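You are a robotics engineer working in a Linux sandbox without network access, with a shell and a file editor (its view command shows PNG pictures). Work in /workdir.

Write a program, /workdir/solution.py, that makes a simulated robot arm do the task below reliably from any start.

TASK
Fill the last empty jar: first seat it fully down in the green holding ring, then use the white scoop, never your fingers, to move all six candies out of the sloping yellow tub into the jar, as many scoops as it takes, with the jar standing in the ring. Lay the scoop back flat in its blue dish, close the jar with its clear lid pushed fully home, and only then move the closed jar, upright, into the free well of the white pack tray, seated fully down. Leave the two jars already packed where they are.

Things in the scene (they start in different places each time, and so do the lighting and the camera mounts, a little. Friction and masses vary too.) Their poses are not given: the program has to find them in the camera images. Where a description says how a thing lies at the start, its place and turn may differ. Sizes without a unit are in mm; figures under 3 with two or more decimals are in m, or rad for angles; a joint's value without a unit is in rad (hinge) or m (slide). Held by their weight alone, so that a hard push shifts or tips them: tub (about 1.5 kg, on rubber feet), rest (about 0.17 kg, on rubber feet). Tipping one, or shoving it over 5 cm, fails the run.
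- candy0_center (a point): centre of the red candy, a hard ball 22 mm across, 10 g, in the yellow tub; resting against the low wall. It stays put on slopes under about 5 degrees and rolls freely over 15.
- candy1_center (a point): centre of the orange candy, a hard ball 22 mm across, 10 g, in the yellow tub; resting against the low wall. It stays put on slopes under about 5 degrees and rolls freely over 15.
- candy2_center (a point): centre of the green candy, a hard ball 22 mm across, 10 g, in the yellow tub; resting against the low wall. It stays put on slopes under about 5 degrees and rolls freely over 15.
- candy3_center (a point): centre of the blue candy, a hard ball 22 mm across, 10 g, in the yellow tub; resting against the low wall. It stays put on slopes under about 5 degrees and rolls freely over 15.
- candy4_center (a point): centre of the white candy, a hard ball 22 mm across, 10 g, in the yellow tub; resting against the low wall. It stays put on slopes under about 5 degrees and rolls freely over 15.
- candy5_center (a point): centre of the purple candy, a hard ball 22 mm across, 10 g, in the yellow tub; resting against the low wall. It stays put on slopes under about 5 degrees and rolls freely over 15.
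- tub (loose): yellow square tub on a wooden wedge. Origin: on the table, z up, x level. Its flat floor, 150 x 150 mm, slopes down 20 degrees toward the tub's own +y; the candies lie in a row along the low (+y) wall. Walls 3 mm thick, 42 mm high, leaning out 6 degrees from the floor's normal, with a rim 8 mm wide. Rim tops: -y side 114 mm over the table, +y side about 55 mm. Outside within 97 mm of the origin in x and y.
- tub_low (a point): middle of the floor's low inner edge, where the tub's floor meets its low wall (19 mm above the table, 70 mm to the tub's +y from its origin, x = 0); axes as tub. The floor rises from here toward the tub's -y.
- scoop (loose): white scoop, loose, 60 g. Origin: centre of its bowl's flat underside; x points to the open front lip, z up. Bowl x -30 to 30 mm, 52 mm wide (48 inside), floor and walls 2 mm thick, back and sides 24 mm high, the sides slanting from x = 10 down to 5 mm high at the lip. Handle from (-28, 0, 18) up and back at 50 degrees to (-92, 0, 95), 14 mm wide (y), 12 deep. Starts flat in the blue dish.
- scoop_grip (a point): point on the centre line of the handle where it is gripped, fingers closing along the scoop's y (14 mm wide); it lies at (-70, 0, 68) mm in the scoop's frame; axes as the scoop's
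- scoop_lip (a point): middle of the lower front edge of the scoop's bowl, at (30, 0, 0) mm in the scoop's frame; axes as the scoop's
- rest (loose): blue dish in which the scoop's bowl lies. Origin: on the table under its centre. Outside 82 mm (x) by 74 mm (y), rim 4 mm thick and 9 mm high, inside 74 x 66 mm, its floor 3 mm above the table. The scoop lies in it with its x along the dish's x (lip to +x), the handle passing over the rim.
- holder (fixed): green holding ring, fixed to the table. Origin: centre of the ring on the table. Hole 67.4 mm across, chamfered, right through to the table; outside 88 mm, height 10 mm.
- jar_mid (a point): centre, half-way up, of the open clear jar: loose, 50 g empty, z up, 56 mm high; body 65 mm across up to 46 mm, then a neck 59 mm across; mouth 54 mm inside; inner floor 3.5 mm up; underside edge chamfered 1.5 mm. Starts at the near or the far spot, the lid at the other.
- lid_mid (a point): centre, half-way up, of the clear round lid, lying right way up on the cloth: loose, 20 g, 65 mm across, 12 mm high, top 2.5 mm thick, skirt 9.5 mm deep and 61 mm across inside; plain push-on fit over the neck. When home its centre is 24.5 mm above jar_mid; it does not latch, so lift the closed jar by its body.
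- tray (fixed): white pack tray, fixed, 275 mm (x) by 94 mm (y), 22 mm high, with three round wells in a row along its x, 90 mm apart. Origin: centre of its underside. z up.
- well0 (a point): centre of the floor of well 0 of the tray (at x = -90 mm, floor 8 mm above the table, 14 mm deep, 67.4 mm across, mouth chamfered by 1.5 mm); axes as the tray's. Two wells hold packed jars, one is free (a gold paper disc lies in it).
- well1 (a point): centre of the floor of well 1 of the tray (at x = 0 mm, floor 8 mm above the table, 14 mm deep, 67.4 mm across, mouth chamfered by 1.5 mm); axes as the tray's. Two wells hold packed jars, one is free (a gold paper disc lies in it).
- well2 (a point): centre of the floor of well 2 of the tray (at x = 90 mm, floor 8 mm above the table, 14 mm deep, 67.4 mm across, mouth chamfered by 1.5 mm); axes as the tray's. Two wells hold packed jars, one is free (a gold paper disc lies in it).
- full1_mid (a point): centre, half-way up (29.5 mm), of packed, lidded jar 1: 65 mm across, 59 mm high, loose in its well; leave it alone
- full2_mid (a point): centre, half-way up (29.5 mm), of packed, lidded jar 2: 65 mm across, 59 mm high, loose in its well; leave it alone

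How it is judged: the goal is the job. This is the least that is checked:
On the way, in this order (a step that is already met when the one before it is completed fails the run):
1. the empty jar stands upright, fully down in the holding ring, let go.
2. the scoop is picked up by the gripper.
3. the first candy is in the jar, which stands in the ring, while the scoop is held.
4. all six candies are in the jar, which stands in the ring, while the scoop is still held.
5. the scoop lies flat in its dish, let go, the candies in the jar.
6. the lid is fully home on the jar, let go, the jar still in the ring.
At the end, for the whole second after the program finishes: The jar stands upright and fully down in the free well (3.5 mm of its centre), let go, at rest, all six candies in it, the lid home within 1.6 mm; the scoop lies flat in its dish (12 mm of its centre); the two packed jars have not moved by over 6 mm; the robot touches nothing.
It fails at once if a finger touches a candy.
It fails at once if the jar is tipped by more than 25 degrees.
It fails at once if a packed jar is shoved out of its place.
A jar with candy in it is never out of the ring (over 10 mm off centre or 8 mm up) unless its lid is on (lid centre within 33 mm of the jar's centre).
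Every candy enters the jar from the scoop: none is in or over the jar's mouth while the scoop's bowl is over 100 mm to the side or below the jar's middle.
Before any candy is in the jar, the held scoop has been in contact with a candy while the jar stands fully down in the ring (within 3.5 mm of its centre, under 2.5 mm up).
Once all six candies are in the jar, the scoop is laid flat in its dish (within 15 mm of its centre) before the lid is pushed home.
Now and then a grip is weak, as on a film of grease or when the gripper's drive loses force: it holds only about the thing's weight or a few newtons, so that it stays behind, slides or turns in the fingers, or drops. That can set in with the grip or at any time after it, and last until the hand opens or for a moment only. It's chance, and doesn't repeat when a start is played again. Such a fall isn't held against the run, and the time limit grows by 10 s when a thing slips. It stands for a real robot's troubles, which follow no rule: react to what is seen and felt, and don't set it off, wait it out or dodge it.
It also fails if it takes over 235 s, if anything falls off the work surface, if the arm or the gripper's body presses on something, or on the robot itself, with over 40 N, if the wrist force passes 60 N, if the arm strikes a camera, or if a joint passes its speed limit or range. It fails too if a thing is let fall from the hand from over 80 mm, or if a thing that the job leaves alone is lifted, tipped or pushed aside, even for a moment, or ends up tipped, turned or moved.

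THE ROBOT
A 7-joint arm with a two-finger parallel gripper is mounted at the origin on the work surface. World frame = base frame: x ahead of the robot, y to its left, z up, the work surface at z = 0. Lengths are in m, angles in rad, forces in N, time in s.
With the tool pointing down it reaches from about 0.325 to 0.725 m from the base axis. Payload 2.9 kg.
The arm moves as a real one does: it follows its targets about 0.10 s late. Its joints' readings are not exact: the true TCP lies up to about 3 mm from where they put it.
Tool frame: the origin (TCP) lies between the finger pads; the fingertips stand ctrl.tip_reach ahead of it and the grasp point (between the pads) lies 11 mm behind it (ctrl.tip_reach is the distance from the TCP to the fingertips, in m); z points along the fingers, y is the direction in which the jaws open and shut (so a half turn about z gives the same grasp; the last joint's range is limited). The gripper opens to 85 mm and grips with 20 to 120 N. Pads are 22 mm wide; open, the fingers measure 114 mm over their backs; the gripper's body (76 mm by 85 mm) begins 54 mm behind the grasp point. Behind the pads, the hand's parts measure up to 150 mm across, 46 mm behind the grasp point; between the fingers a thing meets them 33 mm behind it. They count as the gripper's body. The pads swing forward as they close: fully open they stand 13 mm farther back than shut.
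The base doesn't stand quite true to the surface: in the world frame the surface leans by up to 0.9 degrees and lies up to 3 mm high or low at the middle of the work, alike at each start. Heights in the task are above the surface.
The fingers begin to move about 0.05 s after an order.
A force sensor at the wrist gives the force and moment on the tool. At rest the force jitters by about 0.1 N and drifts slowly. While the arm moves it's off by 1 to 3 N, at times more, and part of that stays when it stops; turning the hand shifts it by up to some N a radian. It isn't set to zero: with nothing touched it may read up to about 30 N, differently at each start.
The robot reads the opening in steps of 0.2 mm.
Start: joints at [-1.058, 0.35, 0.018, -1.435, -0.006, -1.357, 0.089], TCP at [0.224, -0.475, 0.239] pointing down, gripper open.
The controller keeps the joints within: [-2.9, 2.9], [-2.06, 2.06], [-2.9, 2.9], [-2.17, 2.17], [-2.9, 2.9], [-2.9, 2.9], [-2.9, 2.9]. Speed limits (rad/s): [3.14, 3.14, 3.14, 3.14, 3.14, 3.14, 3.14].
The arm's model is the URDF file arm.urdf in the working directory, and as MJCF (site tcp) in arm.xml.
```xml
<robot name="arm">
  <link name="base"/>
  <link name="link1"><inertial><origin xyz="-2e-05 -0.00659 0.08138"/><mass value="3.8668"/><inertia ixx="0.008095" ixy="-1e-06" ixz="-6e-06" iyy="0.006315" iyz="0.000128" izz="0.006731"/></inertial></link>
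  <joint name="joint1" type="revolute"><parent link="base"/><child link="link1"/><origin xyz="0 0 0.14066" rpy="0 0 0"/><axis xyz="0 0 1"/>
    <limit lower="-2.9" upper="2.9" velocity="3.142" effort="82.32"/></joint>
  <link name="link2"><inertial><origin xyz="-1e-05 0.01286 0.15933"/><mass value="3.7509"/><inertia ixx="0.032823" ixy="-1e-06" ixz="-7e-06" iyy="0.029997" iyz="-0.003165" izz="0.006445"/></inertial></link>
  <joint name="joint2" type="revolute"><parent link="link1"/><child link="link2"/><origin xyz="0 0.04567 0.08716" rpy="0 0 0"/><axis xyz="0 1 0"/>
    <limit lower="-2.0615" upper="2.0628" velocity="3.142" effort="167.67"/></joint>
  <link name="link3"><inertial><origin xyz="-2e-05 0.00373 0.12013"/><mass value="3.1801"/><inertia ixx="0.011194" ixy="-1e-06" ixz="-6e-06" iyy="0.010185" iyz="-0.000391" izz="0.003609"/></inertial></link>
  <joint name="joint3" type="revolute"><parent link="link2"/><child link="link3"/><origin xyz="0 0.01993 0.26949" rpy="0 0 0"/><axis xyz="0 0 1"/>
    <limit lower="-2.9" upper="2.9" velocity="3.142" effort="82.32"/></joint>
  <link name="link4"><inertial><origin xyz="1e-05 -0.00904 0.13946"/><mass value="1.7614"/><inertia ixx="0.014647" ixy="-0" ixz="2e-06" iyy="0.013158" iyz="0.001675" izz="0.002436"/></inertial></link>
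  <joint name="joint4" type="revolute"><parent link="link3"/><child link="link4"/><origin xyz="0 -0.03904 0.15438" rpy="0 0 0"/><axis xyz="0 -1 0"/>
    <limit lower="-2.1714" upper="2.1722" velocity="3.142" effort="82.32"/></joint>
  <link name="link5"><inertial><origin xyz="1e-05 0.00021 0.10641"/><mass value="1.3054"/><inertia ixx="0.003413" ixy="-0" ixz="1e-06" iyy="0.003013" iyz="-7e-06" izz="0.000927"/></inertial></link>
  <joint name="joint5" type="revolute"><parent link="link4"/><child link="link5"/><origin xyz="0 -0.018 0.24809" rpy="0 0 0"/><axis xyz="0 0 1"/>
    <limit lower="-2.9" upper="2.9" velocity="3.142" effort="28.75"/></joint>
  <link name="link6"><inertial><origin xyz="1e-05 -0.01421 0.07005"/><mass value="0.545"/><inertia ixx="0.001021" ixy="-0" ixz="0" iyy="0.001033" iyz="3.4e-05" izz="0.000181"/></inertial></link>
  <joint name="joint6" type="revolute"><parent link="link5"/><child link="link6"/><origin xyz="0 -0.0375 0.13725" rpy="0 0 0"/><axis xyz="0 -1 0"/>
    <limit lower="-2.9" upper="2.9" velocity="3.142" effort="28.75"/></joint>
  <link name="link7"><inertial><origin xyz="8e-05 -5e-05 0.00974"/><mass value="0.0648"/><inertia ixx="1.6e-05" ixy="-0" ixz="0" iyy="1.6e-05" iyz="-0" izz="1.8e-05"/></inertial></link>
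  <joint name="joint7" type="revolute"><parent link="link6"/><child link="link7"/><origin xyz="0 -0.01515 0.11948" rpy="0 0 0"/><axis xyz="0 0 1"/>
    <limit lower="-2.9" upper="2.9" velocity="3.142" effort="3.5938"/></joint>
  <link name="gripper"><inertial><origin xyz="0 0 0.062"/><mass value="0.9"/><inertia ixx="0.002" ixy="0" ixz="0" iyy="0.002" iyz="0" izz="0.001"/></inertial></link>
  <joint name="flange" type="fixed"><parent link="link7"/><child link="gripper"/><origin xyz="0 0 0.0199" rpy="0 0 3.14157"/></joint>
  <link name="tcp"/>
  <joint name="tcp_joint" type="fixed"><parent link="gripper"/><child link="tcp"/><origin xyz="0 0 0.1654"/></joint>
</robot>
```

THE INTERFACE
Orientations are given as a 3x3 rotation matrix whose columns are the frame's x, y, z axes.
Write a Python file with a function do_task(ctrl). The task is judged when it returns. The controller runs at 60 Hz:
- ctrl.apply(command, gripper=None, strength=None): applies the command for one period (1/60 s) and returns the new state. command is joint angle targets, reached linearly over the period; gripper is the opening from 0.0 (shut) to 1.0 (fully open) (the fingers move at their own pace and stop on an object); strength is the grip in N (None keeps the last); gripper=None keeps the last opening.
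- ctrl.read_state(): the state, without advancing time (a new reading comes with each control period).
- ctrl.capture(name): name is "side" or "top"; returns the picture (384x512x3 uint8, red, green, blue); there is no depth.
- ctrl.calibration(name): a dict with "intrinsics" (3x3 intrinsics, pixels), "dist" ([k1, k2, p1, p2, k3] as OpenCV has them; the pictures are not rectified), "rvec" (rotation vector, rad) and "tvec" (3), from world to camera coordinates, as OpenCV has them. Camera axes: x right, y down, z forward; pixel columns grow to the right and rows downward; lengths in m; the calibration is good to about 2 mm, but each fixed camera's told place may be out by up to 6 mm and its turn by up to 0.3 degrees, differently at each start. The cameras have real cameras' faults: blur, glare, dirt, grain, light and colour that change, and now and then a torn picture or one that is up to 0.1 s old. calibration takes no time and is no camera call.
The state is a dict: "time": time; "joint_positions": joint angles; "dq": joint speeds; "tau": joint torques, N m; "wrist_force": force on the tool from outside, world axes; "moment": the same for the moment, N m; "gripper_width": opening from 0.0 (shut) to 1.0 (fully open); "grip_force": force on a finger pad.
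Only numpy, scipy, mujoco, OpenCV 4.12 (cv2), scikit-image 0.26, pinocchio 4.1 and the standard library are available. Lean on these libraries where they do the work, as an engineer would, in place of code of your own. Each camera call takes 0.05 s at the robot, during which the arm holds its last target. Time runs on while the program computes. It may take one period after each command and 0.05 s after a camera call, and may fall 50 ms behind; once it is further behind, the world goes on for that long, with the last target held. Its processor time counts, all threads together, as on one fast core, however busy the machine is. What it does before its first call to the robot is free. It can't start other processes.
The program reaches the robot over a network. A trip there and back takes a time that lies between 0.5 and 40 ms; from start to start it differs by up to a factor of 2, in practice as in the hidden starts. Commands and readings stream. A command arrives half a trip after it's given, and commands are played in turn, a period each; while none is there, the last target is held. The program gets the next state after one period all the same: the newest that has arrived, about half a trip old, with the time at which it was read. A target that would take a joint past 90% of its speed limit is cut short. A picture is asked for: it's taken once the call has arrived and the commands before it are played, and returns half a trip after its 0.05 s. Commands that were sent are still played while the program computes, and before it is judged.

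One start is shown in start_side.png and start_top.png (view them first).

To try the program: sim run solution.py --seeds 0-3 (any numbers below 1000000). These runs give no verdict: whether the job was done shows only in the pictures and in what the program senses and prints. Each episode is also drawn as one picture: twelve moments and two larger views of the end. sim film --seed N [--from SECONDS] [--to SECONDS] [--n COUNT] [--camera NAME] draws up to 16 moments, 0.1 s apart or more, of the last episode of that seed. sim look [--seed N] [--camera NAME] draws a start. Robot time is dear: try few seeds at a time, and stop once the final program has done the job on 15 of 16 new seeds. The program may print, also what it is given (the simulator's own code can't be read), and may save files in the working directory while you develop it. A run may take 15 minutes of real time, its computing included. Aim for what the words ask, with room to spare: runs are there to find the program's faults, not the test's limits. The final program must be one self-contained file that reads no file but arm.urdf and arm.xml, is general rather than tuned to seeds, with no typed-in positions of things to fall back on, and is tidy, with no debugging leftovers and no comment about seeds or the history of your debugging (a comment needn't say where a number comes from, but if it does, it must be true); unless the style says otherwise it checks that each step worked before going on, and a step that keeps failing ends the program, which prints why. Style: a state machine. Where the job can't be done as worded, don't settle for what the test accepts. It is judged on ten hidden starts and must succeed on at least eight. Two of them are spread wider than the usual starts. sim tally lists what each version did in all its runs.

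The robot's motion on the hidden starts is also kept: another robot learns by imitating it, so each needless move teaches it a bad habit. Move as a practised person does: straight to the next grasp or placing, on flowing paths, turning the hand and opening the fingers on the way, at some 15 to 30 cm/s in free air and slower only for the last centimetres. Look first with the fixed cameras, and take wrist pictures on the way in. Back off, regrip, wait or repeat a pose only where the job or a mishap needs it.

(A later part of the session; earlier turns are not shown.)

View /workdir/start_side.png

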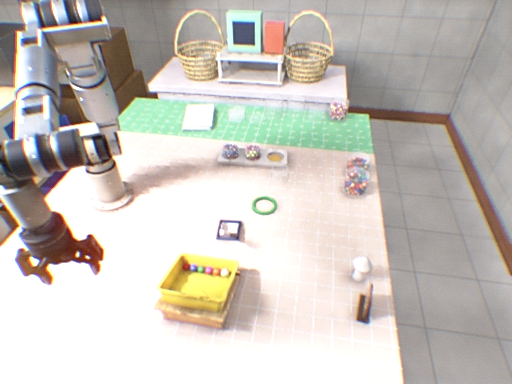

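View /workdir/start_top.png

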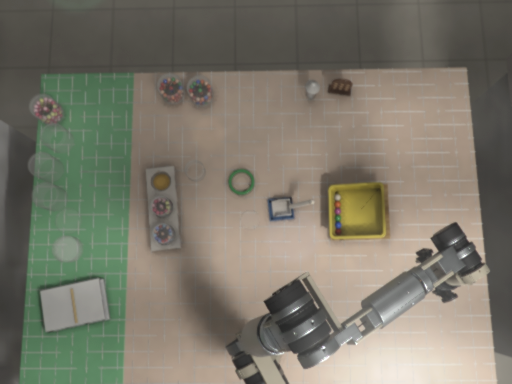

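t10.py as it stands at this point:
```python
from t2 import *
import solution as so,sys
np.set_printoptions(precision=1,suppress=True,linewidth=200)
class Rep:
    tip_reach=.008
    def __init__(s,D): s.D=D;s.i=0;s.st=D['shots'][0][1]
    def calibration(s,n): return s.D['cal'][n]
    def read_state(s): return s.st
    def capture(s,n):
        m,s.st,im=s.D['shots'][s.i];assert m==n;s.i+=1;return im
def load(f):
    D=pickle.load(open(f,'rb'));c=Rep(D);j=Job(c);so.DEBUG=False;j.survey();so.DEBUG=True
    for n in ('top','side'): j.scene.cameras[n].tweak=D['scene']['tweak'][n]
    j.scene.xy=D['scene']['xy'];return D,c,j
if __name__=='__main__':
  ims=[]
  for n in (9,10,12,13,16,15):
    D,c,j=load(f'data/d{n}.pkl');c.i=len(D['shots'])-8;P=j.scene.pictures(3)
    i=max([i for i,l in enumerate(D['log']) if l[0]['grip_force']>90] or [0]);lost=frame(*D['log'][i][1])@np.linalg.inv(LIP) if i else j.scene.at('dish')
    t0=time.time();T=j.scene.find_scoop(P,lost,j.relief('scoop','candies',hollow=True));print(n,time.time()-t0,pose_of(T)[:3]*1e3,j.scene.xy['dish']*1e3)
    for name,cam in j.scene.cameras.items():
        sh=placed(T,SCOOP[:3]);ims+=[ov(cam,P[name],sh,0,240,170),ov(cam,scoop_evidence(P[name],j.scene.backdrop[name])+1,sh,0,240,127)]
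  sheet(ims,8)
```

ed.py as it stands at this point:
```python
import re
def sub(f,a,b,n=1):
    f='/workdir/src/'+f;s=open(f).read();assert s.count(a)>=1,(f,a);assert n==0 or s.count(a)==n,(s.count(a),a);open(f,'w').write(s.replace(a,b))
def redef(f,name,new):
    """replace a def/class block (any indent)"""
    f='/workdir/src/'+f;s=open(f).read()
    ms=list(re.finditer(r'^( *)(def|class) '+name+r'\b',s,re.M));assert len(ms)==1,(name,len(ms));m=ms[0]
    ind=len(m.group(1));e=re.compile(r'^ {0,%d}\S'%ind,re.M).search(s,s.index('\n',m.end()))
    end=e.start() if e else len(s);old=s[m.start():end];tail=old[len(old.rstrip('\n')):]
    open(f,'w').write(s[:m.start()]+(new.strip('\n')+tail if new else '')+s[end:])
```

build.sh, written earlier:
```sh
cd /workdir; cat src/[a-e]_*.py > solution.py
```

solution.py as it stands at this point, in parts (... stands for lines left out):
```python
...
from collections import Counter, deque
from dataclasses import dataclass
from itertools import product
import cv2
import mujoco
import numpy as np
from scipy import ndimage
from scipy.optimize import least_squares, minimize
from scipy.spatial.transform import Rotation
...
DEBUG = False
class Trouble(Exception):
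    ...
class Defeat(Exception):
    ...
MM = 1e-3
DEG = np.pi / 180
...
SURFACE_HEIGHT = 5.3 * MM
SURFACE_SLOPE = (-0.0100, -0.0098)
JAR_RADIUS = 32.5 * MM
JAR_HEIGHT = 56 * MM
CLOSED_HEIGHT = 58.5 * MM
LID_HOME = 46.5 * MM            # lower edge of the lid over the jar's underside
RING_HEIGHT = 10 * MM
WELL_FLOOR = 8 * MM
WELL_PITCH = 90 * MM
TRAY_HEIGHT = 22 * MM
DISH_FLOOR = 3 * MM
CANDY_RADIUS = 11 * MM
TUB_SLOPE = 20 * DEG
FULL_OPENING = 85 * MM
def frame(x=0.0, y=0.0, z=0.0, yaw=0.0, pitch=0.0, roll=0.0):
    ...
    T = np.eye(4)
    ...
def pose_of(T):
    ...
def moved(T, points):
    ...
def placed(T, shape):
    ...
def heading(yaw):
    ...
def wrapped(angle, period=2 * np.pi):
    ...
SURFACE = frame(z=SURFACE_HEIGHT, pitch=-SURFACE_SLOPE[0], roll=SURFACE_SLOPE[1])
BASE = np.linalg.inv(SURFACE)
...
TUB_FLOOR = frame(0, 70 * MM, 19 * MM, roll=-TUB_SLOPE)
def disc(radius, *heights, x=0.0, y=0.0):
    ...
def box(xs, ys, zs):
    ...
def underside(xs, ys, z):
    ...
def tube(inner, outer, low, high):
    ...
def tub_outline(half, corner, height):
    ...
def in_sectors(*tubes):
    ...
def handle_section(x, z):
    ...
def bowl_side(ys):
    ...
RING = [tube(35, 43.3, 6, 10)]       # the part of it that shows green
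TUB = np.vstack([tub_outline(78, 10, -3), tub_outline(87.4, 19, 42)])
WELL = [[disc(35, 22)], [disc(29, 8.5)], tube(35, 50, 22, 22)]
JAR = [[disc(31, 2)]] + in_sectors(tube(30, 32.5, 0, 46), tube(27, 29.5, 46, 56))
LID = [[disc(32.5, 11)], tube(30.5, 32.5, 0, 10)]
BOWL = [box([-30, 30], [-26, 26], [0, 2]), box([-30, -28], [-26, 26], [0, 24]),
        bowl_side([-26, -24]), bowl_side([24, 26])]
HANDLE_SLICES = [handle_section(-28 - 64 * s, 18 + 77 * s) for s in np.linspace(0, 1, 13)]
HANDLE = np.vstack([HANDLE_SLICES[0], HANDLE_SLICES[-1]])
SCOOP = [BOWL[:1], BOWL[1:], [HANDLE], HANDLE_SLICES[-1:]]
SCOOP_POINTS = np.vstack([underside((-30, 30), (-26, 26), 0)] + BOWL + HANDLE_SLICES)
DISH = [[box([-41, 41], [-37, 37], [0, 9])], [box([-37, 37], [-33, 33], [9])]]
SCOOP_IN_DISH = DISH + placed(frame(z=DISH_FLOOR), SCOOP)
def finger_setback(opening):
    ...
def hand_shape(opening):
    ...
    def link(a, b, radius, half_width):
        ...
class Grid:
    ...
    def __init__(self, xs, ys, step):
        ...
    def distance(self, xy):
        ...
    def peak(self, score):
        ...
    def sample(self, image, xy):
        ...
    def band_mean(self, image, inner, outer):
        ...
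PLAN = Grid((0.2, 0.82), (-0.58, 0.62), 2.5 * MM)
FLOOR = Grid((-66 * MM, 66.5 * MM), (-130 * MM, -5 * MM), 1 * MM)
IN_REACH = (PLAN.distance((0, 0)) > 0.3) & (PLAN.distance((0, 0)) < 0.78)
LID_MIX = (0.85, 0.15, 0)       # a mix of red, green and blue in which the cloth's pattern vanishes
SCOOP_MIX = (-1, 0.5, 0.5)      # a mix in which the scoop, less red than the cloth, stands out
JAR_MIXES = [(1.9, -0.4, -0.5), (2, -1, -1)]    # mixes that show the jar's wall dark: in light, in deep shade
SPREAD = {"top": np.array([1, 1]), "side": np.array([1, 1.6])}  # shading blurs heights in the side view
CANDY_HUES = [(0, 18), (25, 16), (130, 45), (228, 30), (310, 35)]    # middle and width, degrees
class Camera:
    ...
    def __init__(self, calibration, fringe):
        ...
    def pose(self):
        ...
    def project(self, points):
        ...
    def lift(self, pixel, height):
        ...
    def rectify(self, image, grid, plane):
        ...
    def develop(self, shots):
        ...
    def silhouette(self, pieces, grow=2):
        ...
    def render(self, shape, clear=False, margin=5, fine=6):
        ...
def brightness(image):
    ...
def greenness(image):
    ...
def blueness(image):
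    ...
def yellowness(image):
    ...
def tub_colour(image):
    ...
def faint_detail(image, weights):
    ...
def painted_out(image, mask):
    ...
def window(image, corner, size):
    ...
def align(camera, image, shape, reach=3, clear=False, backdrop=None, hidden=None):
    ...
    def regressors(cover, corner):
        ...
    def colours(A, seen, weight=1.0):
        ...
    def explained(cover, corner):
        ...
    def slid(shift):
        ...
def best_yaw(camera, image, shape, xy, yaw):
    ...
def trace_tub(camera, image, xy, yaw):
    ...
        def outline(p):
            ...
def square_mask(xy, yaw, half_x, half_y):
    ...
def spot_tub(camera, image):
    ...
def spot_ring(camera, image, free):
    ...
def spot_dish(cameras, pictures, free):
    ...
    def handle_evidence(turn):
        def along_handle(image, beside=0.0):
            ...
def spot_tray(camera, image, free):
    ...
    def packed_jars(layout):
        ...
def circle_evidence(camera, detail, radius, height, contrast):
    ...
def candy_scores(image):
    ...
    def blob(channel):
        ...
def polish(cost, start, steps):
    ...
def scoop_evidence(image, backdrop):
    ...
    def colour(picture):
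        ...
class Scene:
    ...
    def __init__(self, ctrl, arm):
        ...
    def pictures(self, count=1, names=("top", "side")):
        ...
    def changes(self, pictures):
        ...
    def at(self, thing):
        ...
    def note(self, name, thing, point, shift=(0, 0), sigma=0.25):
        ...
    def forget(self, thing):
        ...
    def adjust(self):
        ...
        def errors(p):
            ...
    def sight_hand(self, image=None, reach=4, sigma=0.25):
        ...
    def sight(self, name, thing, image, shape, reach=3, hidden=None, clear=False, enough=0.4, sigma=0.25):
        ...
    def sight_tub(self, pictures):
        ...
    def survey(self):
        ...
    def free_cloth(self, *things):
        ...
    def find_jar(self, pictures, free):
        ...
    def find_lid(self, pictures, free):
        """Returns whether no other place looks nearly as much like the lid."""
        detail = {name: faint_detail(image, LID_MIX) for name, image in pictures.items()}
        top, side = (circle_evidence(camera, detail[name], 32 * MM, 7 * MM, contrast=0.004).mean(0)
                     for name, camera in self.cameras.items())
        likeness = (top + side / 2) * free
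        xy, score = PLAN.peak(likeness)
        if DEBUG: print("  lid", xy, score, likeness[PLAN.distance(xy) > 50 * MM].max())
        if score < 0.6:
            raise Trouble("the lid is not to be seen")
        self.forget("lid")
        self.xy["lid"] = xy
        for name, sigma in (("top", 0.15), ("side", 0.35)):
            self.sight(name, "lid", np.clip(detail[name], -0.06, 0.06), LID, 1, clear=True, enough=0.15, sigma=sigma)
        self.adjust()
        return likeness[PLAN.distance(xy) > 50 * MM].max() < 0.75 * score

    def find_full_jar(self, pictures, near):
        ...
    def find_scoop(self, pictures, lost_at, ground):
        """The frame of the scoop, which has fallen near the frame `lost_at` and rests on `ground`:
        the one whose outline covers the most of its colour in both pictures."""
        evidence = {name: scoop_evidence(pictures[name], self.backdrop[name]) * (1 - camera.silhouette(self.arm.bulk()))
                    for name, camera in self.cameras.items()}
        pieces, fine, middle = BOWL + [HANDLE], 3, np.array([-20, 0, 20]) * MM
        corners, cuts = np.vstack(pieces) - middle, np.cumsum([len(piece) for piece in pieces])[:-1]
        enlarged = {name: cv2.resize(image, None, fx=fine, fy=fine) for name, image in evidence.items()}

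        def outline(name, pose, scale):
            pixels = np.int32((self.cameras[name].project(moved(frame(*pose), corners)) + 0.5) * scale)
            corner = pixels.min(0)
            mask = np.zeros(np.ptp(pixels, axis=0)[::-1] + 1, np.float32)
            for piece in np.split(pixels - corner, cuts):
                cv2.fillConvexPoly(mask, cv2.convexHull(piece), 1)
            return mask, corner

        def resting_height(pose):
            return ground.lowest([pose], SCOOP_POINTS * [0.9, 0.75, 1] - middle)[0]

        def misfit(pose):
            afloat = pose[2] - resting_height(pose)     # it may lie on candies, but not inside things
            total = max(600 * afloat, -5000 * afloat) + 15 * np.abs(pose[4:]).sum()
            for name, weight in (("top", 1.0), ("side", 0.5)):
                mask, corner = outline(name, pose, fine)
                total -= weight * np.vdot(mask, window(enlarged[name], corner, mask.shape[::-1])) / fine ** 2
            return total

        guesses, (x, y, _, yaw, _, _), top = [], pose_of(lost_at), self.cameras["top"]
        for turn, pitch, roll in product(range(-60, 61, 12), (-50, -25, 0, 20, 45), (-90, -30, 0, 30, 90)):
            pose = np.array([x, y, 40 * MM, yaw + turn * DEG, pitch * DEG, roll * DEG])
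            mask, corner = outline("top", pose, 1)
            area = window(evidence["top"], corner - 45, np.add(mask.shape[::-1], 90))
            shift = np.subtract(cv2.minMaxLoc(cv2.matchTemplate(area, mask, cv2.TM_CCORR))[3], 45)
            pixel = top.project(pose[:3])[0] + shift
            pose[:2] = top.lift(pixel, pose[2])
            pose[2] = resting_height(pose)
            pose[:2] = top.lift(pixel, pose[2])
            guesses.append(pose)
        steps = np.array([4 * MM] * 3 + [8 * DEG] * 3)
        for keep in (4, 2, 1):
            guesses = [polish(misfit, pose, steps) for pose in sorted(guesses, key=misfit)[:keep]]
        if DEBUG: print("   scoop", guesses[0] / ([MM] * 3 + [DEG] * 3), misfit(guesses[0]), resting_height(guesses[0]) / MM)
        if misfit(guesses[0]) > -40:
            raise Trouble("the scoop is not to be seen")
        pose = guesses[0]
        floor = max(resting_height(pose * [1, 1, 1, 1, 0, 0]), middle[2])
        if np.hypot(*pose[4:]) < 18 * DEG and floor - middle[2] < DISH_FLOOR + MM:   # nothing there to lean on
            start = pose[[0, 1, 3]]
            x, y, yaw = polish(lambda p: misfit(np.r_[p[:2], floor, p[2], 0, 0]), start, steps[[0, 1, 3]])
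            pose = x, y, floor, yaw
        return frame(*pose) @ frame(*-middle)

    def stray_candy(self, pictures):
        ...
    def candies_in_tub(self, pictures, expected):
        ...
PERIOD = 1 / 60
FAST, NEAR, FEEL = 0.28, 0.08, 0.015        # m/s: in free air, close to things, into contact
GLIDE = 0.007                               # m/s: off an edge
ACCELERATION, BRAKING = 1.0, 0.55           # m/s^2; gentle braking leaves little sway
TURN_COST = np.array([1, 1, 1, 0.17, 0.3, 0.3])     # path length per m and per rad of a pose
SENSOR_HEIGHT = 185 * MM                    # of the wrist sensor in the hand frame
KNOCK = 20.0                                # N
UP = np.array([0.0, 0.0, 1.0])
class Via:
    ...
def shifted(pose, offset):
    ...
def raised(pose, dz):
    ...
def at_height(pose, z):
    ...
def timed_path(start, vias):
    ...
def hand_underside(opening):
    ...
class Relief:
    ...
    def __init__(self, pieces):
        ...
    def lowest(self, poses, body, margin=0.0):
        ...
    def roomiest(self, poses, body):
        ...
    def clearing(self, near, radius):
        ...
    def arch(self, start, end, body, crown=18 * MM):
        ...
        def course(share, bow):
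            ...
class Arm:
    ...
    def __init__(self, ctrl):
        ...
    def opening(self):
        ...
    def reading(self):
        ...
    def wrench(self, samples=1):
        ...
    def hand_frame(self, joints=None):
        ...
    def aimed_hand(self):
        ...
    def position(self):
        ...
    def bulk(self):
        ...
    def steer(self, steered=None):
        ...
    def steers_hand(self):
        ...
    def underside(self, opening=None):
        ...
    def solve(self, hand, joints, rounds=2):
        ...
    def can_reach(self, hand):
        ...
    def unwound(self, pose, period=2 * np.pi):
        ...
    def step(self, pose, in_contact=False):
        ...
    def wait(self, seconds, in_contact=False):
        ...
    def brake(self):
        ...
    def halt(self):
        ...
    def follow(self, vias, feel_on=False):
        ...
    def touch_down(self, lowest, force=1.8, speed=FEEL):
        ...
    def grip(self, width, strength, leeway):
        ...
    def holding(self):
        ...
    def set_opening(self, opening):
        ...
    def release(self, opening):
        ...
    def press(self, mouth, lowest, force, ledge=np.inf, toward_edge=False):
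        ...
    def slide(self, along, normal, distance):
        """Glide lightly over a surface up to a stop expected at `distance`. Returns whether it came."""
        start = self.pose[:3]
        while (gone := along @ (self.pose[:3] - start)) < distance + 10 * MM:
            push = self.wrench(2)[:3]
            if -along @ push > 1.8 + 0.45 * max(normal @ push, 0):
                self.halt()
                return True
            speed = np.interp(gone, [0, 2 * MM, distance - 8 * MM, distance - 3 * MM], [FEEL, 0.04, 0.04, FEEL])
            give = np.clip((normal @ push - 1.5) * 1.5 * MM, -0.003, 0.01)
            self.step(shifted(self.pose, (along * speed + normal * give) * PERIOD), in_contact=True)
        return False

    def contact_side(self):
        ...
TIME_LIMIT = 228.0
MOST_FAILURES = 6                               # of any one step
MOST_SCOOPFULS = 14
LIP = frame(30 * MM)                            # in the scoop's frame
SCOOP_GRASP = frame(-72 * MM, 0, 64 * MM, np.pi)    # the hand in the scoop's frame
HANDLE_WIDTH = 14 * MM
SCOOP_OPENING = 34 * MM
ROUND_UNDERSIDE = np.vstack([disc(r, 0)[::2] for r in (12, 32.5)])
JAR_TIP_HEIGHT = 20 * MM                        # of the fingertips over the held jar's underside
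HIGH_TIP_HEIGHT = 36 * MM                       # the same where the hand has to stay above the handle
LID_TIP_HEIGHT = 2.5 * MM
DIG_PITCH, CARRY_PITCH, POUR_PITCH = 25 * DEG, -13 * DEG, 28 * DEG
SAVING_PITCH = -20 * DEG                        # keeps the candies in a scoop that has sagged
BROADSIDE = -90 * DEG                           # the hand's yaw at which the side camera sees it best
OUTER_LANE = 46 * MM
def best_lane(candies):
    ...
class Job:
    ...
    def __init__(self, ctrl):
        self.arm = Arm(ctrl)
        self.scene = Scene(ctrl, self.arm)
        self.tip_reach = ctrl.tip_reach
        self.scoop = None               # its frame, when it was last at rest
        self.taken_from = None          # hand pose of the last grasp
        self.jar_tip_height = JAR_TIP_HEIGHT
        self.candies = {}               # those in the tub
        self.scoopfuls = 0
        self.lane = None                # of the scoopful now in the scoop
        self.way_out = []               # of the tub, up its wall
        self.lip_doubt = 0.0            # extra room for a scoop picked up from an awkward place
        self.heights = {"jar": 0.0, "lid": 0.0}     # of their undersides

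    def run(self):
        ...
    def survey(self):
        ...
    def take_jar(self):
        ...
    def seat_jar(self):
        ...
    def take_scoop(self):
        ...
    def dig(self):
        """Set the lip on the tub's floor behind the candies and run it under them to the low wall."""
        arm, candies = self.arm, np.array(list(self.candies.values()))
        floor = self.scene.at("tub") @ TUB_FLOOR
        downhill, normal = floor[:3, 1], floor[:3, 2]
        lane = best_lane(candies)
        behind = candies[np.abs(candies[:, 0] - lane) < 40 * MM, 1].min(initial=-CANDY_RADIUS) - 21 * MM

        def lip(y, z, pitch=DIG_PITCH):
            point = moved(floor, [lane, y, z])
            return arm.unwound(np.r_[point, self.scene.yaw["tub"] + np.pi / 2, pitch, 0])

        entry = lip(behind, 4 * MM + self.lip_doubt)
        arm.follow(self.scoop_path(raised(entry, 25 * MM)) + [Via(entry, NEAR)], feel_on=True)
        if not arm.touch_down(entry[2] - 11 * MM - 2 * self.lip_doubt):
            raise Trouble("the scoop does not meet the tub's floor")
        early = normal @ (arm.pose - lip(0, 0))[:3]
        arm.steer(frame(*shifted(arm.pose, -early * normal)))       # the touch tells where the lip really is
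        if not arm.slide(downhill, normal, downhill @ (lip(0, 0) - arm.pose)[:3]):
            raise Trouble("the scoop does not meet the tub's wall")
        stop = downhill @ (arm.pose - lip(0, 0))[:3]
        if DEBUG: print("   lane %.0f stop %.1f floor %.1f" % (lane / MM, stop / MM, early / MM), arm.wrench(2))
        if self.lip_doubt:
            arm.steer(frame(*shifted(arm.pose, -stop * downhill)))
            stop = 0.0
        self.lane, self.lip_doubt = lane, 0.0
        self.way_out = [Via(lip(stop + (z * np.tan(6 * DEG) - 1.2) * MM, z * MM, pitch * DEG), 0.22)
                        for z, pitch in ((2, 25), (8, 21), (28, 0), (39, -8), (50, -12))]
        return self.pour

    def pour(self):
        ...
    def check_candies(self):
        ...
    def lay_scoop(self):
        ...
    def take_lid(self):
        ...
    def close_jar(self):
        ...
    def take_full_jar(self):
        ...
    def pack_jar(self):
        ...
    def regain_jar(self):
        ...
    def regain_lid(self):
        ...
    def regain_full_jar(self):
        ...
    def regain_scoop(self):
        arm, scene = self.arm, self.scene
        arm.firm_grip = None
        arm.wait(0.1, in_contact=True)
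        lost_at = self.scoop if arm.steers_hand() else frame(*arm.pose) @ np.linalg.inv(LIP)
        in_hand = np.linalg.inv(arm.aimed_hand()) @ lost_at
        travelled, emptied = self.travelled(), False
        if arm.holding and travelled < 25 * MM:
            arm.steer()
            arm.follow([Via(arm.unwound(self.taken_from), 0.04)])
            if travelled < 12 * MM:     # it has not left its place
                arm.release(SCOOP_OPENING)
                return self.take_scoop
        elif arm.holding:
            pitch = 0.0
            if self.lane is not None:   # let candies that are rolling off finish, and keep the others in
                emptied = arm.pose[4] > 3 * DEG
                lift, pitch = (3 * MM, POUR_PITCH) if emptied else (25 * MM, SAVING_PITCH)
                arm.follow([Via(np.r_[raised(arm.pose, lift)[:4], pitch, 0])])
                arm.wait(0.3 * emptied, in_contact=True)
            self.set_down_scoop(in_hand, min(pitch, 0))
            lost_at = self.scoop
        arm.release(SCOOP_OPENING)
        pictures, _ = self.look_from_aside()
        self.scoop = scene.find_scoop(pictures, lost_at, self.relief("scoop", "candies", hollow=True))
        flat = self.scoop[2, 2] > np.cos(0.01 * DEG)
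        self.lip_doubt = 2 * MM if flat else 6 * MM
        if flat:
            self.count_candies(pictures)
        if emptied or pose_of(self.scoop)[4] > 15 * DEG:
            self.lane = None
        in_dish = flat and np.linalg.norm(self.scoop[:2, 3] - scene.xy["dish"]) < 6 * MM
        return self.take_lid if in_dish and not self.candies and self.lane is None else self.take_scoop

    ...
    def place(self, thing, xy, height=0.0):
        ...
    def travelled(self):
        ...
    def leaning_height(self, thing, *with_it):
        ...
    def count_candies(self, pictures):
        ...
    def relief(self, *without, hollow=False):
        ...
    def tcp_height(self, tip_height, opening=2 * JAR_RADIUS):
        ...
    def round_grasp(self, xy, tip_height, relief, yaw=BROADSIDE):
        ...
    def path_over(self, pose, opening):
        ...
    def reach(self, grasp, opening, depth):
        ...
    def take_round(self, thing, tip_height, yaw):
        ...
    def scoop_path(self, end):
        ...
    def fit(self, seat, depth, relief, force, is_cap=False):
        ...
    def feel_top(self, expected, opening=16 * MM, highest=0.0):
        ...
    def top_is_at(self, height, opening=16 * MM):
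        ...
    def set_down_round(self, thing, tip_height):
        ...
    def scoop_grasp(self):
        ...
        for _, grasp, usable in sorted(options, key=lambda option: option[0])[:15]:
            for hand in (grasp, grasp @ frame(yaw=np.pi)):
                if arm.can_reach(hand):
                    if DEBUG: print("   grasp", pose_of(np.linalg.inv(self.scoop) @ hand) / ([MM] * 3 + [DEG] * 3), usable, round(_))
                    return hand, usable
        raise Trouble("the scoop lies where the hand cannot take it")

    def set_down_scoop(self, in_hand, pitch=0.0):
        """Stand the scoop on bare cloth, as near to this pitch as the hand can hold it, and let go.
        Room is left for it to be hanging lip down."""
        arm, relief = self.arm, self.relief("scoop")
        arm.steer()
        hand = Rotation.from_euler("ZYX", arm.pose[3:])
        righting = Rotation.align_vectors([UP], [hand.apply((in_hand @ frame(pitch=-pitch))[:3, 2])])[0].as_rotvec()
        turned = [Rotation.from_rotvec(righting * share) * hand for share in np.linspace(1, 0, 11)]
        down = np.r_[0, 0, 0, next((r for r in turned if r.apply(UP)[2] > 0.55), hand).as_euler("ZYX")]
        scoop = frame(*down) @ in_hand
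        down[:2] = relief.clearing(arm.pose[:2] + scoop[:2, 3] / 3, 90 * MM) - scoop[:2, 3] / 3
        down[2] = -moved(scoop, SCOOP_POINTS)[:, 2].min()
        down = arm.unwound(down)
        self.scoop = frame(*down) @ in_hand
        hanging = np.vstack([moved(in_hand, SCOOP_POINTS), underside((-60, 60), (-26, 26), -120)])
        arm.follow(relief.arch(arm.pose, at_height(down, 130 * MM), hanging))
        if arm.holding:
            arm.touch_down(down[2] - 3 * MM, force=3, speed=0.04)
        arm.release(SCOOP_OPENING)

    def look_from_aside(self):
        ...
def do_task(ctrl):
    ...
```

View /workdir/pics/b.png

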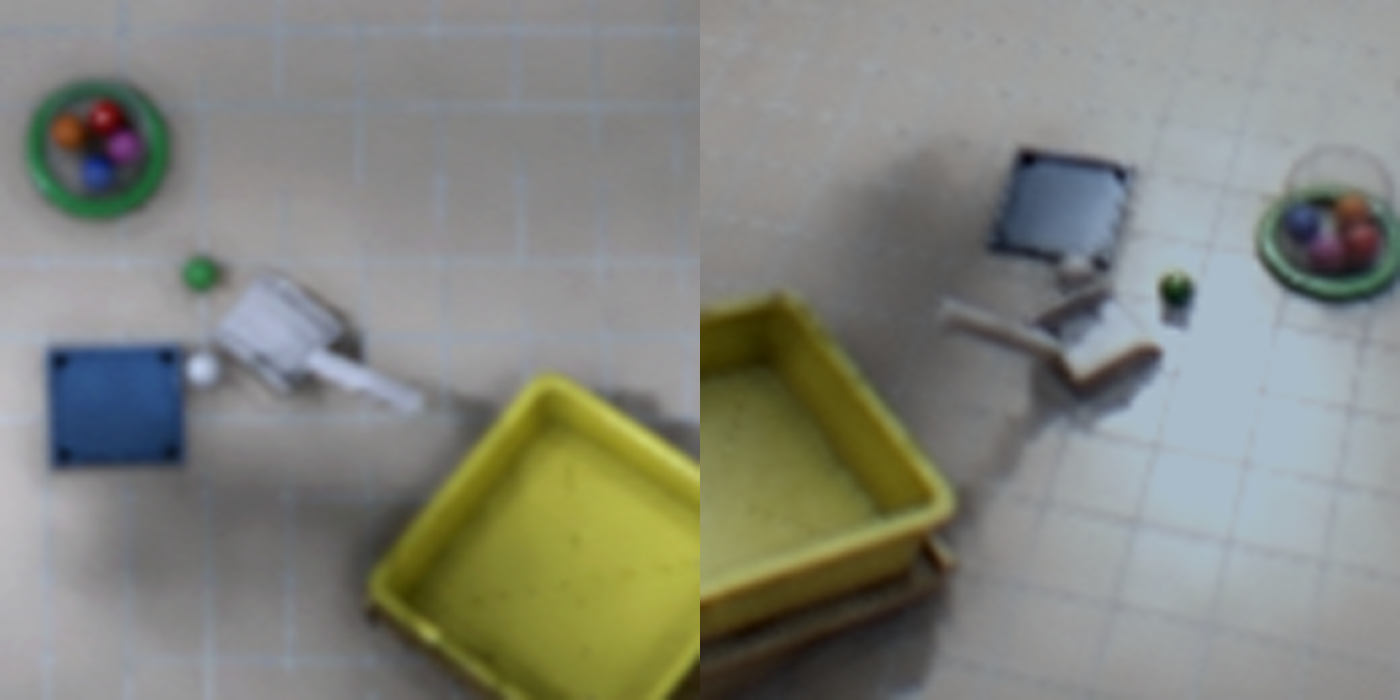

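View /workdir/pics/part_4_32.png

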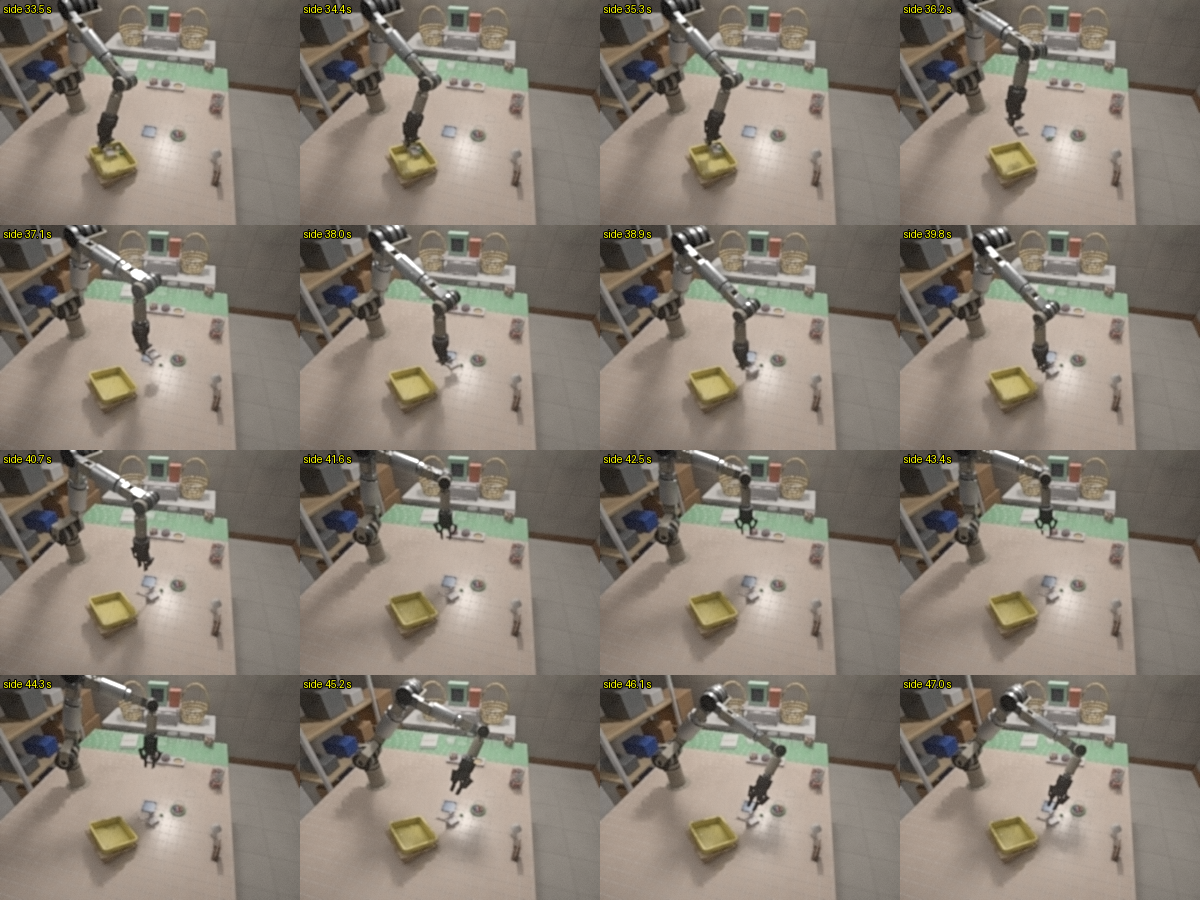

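```bash
cd /workdir && export OMP_NUM_THREADS=1 OPENBLAS_NUM_THREADS=1; sim film --seed 32 --from 39.1 --to 40.6 --n 16; python3 - <<'E'
from t10 import *
im=cv2.imread(sorted(__import__('glob').glob('pics/part_*_32.png'))[-1]);h,w=225,300
ims=[cv2.resize(im[r*h+90:r*h+160,c*w+115:c*w+185],(300,300),interpolation=cv2.INTER_CUBIC) for r in range(4) for c in range(4)]
D,c,j=load('data/r32.pkl');c.i=[i for i,s in enumerate(D['shots']) if s[1]['time']>41][0];P=j.scene.pictures(3)
lost=frame(.50444,-.24088,.064,-130.17*DEG)@np.linalg.inv(SCOOP_GRASP)
T=j.scene.find_scoop(P,lost,j.relief('scoop','candies',hollow=True))
T2=lost@frame(-.03)@frame(pitch=-54*DEG)@frame(.03)
for name,cam in j.scene.cameras.items():
    for t in (T,T2):
        sh=placed(t,SCOOP[:3]);ims+=[cv2.resize(x,(300,300)) for x in (ov(cam,P[name],sh,0,240,170),ov(cam,scoop_evidence(P[name],j.scene.backdrop[name])+1,sh,0,240,127))]
sheet(ims,6)
E
```

```text
picture: /workdir/pics/part_5_32.png
   scoop [ 548.7 -188.7   46.4  147.8   47.4   -1. ] -229.71977002344573 46.35436609070106
```

View /workdir/pics/b.png

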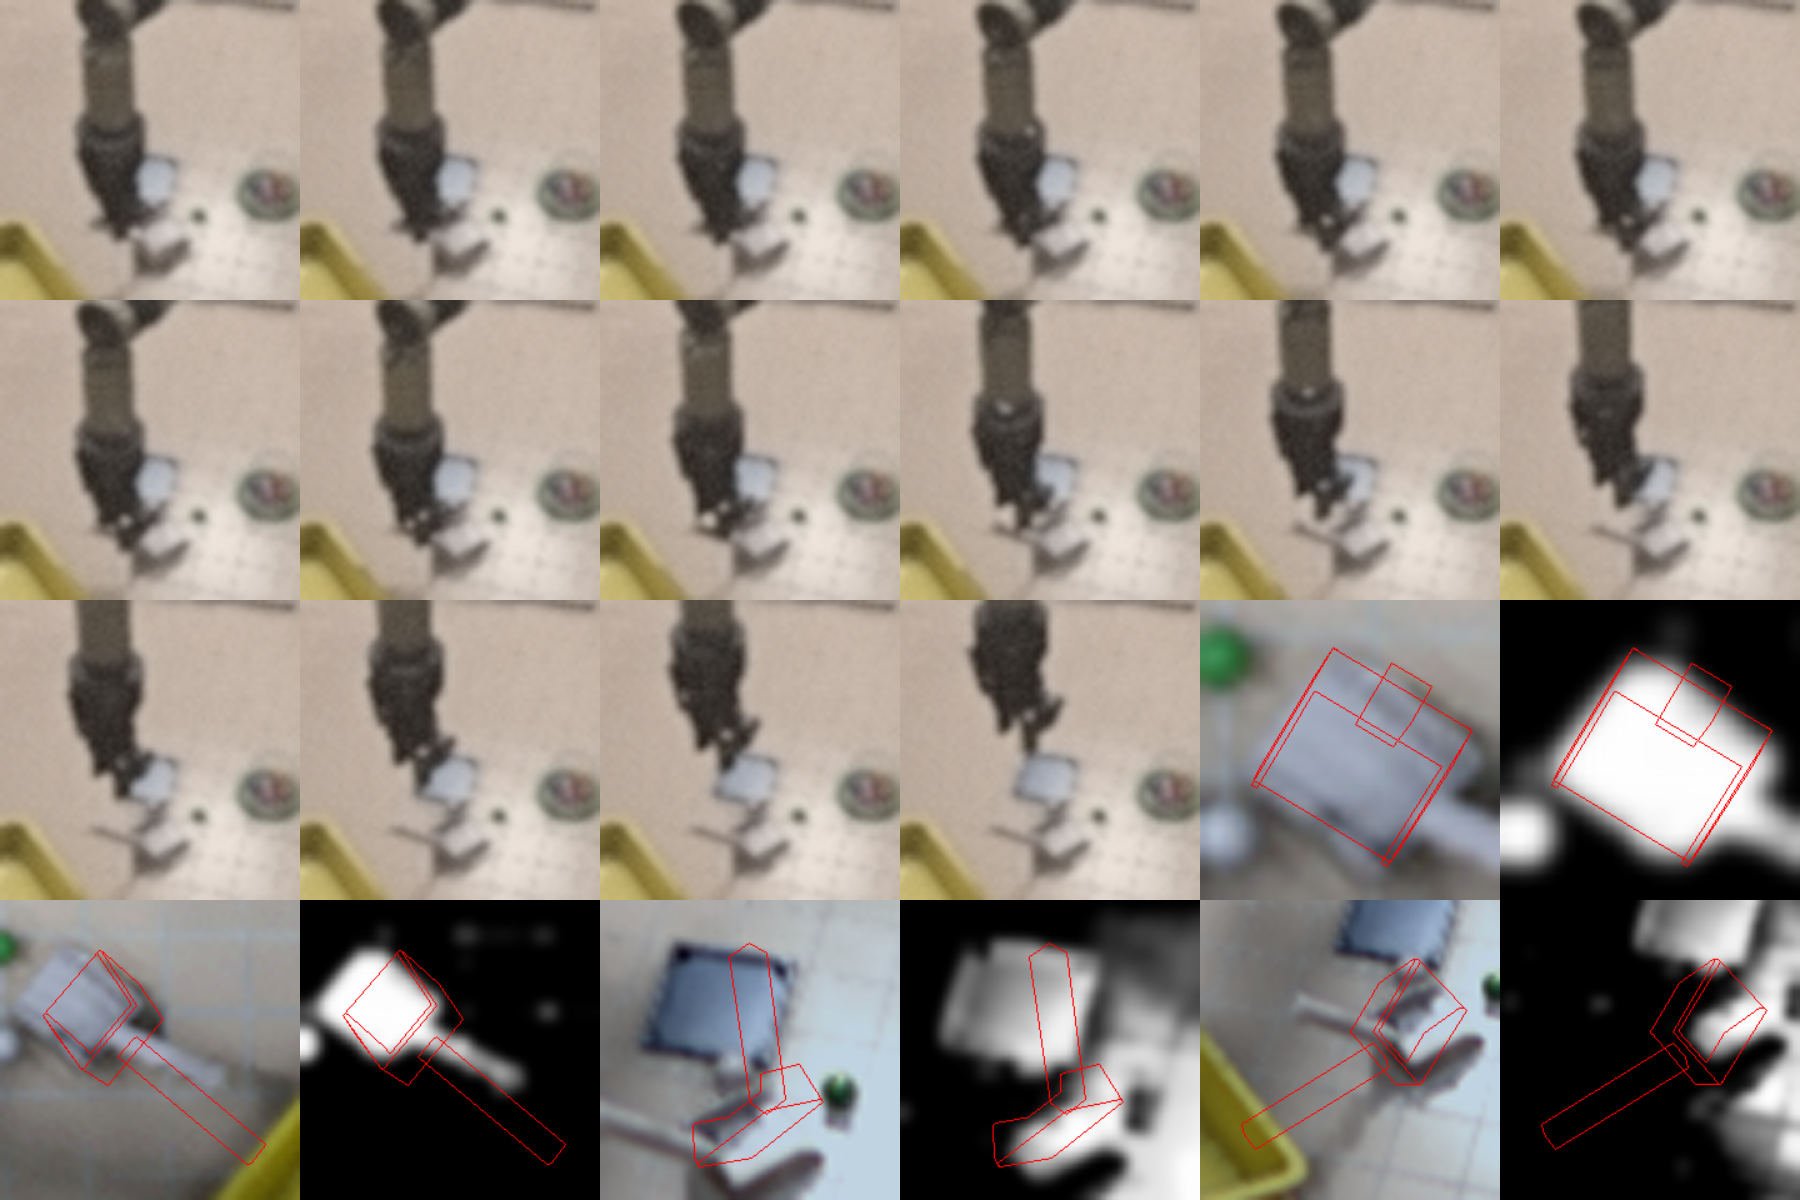

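```bash
cd /workdir && export OMP_NUM_THREADS=1 OPENBLAS_NUM_THREADS=1; grep -n 'distance + 10 \* MM\|self.lane, self.lip_doubt\|"side", 0.5' src/*.py; cat > e1.py <<'E'
from ed import *
sub('c_move.py','< distance + 10 * MM:','< distance + 22 * MM:')
f='d_job.py'
sub(f,'''        if not arm.slide(downhill, normal, downhill @ (lip(0, 0) - arm.pose)[:3]):
''','''        self.lane = lane
        if not arm.slide(downhill, normal, downhill @ (lip(0, 0) - arm.pose)[:3]):
''')
sub(f,'        self.lane, self.lip_doubt = lane, 0.0\n','        self.lip_doubt = 0.0\n')
sub(f,'''            pitch = 0.0
            if self.lane is not None:   # let candies that are rolling off finish, and keep the others in
                emptied = arm.pose[4] > 3 * DEG
                lift, pitch = (3 * MM, POUR_PITCH) if emptied else (25 * MM, SAVING_PITCH)
                arm.follow([Via(np.r_[raised(arm.pose, lift)[:4], pitch, 0])])
                arm.wait(0.3 * emptied, in_contact=True)
            self.set_down_scoop(in_hand, min(pitch, 0))
''','''            pitch = 0.0 if self.lane is None else self.secure_candies()
            emptied = pitch > 0
            self.set_down_scoop(in_hand, min(pitch, 0))
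''')
sub(f,'''    def set_down_scoop(self''','''    def secure_candies(self):
        """Tip the scoop back to keep its candies in. If it points down, which it does only in the
        tub or over the jar, let them roll off there instead. Returns the pitch that it then has."""
        arm = self.arm
        if arm.pose[4] < 3 * DEG:
            offset, pitch = 25 * MM * UP, SAVING_PITCH
        elif np.linalg.norm(arm.pose[:2] - self.scene.xy["jar"]) < JAR_RADIUS:
            offset, pitch = 3 * MM * UP, POUR_PITCH
        else:       # away from the wall, or they would ride up it and over the rim
            offset, pitch = (self.scene.at("tub") @ TUB_FLOOR)[:3, :3] @ [0, -30 * MM, 8 * MM], POUR_PITCH
        arm.follow([Via(np.r_[shifted(arm.pose, offset)[:4], pitch, 0], 0.1 if pitch > 0 else FAST)])
        if pitch > 0:
            arm.wait(0.4, in_contact=True)
        return pitch

    def set_down_scoop(self''')
f='b_see.py'
sub(f,'''        evidence = {name: scoop_evidence(pictures[name], self.backdrop[name]) * (1 - camera.silhouette(self.arm.bulk()))
                    for name, camera in self.cameras.items()}
''','''        evidence = {name: scoop_evidence(pictures[name], self.backdrop[name]) for name in self.cameras}
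        # Glare falsifies the colours in the side view, so there it also counts what has changed sharply.
        change = np.abs(faint_detail(self.changes(pictures)["side"], (0, 0.5, 0.5)))
        evidence["side"] = (evidence["side"] + np.clip(change / 0.05 - 1, -1, 1)) / 2
        for name, camera in self.cameras.items():
            evidence[name] *= 1 - camera.silhouette(self.arm.bulk())
''')
sub(f,'("side", 0.5)','("side", 0.35)')
E
cp solution.py old_solution.py; python3 e1.py && sh build.sh; cat > t19.py <<'E'
from t10 import *
ims=[]
for n in 'd9 d10 d12 d13 d16 d15 r32 r109 r24 r28'.split():
    D,c,j=load(f'data/{n}.pkl');S=D['shots']
    c.i=len(S)-8 if n[0]=='d' else [i for i in range(8,len(S)-5) if S[i][1]['time']>10 and [s[0] for s in S[i:i+6]]==['top','side']*3 and S[i+5][1]['time']-S[i][1]['time']<1][0]
    t=S[c.i][1]['time'];P=j.scene.pictures(3)
    i=max([i for i,l in enumerate(D['log']) if l[0]['grip_force']>90 and l[0]['time']<t] or [0]);lost=frame(*D['log'][i][1])@np.linalg.inv(LIP if n[0]=='d' else SCOOP_GRASP) if i else j.scene.at('dish')
    T=j.scene.find_scoop(P,lost,j.relief('scoop','candies',hollow=True));print(n,pose_of(T)/([MM]*3+[DEG]*3),pose_of(lost)/([MM]*3+[DEG]*3))
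    for name,cam in j.scene.cameras.items():
        sh=placed(T,SCOOP[:3]);ims+=[ov(cam,P[name],sh,0,240,170)]
sheet(ims,6)
E
python3 t19.py
```

```text
src/b_see.py:563:            for name, weight in (("top", 1.0), ("side", 0.5)):
src/c_move.py:349:        while (gone := along @ (self.pose[:3] - start)) < distance + 10 * MM:
src/d_job.py:150:        self.lane, self.lip_doubt = lane, 0.0
   scoop [ 516.3 -182.9   20.4   90.4    2.1    0.2] -365.6591841501221 19.745111755692427
d9 [ 516.1 -162.8    0.    90.5    0.     0. ] [ 512.  -158.1   69.7   84.5   10.6    0. ]
   scoop [ 573.9 -350.5   61.5   86.4   -9.5    0.1] -608.1606858869297 58.71169120911432
d10 [ 575.3 -327.5   45.1   86.4   -9.5    0.1] [ 562.5 -323.4  107.6   87.4   22.3    0. ]
   scoop [ 556.1 -292.3   68.2   81.3   25.3   -2.5] -262.46439835697464 66.4785206981113
d12 [ 558.4 -283.    41.6   81.3   25.3   -2.5] [ 559.9 -259.2   47.    79.8   -3.1    0. ]
   scoop [532.5   4.   27.5  83.8  -9.3  -0.1] -418.30488750428464 23.271264361091387
d13 [535.1  26.8  11.   83.8  -9.3  -0.1] [550.5  25.4  92.2  81.8 -13.    0. ]
   scoop [ 592.9 -209.7   59.3   87.3  -21.1   -0.3] -579.0719023367413 58.956679150459614
d16 [ 594.3 -183.9   47.8   87.3  -21.1   -0.3] [ 574.8 -172.9  103.6   83.8   14.8    0. ]
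   scoop [457.1 -54.9  25.3  77.7  -0.7   1.2] -343.6679585628555 23.506592381772528
d15 [461.4 -37.    3.   78.    0.    0. ] [456.4 -31.3   0.   79.8   0.    0. ]
   scoop [ 541.4 -185.1   37.9  -41.    27.6   -1.2] -260.41414575242527 37.87663621116282
r32 [ 547.5 -190.9   10.9  -41.    27.6   -1.2] [ 550.9 -185.9   -2.7   49.8    0.    -0.1]
   scoop [ 596.4 -278.6   19.8   92.4   -0.3   -0. ] -422.73872405125064 18.04568658006236
r109 [ 595.5 -258.4    0.    92.4    0.     0. ] [ 593.8 -250.    18.4   92.3   17.8    0. ]
   scoop [ 635.1 -163.3   27.8   57.9    8.3   10.9] -215.646240160609 27.84670456487975
r24 [ 645.6 -145.8    0.    71.6    0.     0. ] [ 645.4 -138.8   18.1   70.3  -20.    -0.3]
   scoop [456.8 -21.5  20.4  81.4 -12.2   1. ] -224.91383883847175 20.07475890619574
r28 [460.    2.1   5.1  81.4 -12.2   1. ] [457.8  -6.2  26.4  80.6 -20.   -0.2]
```

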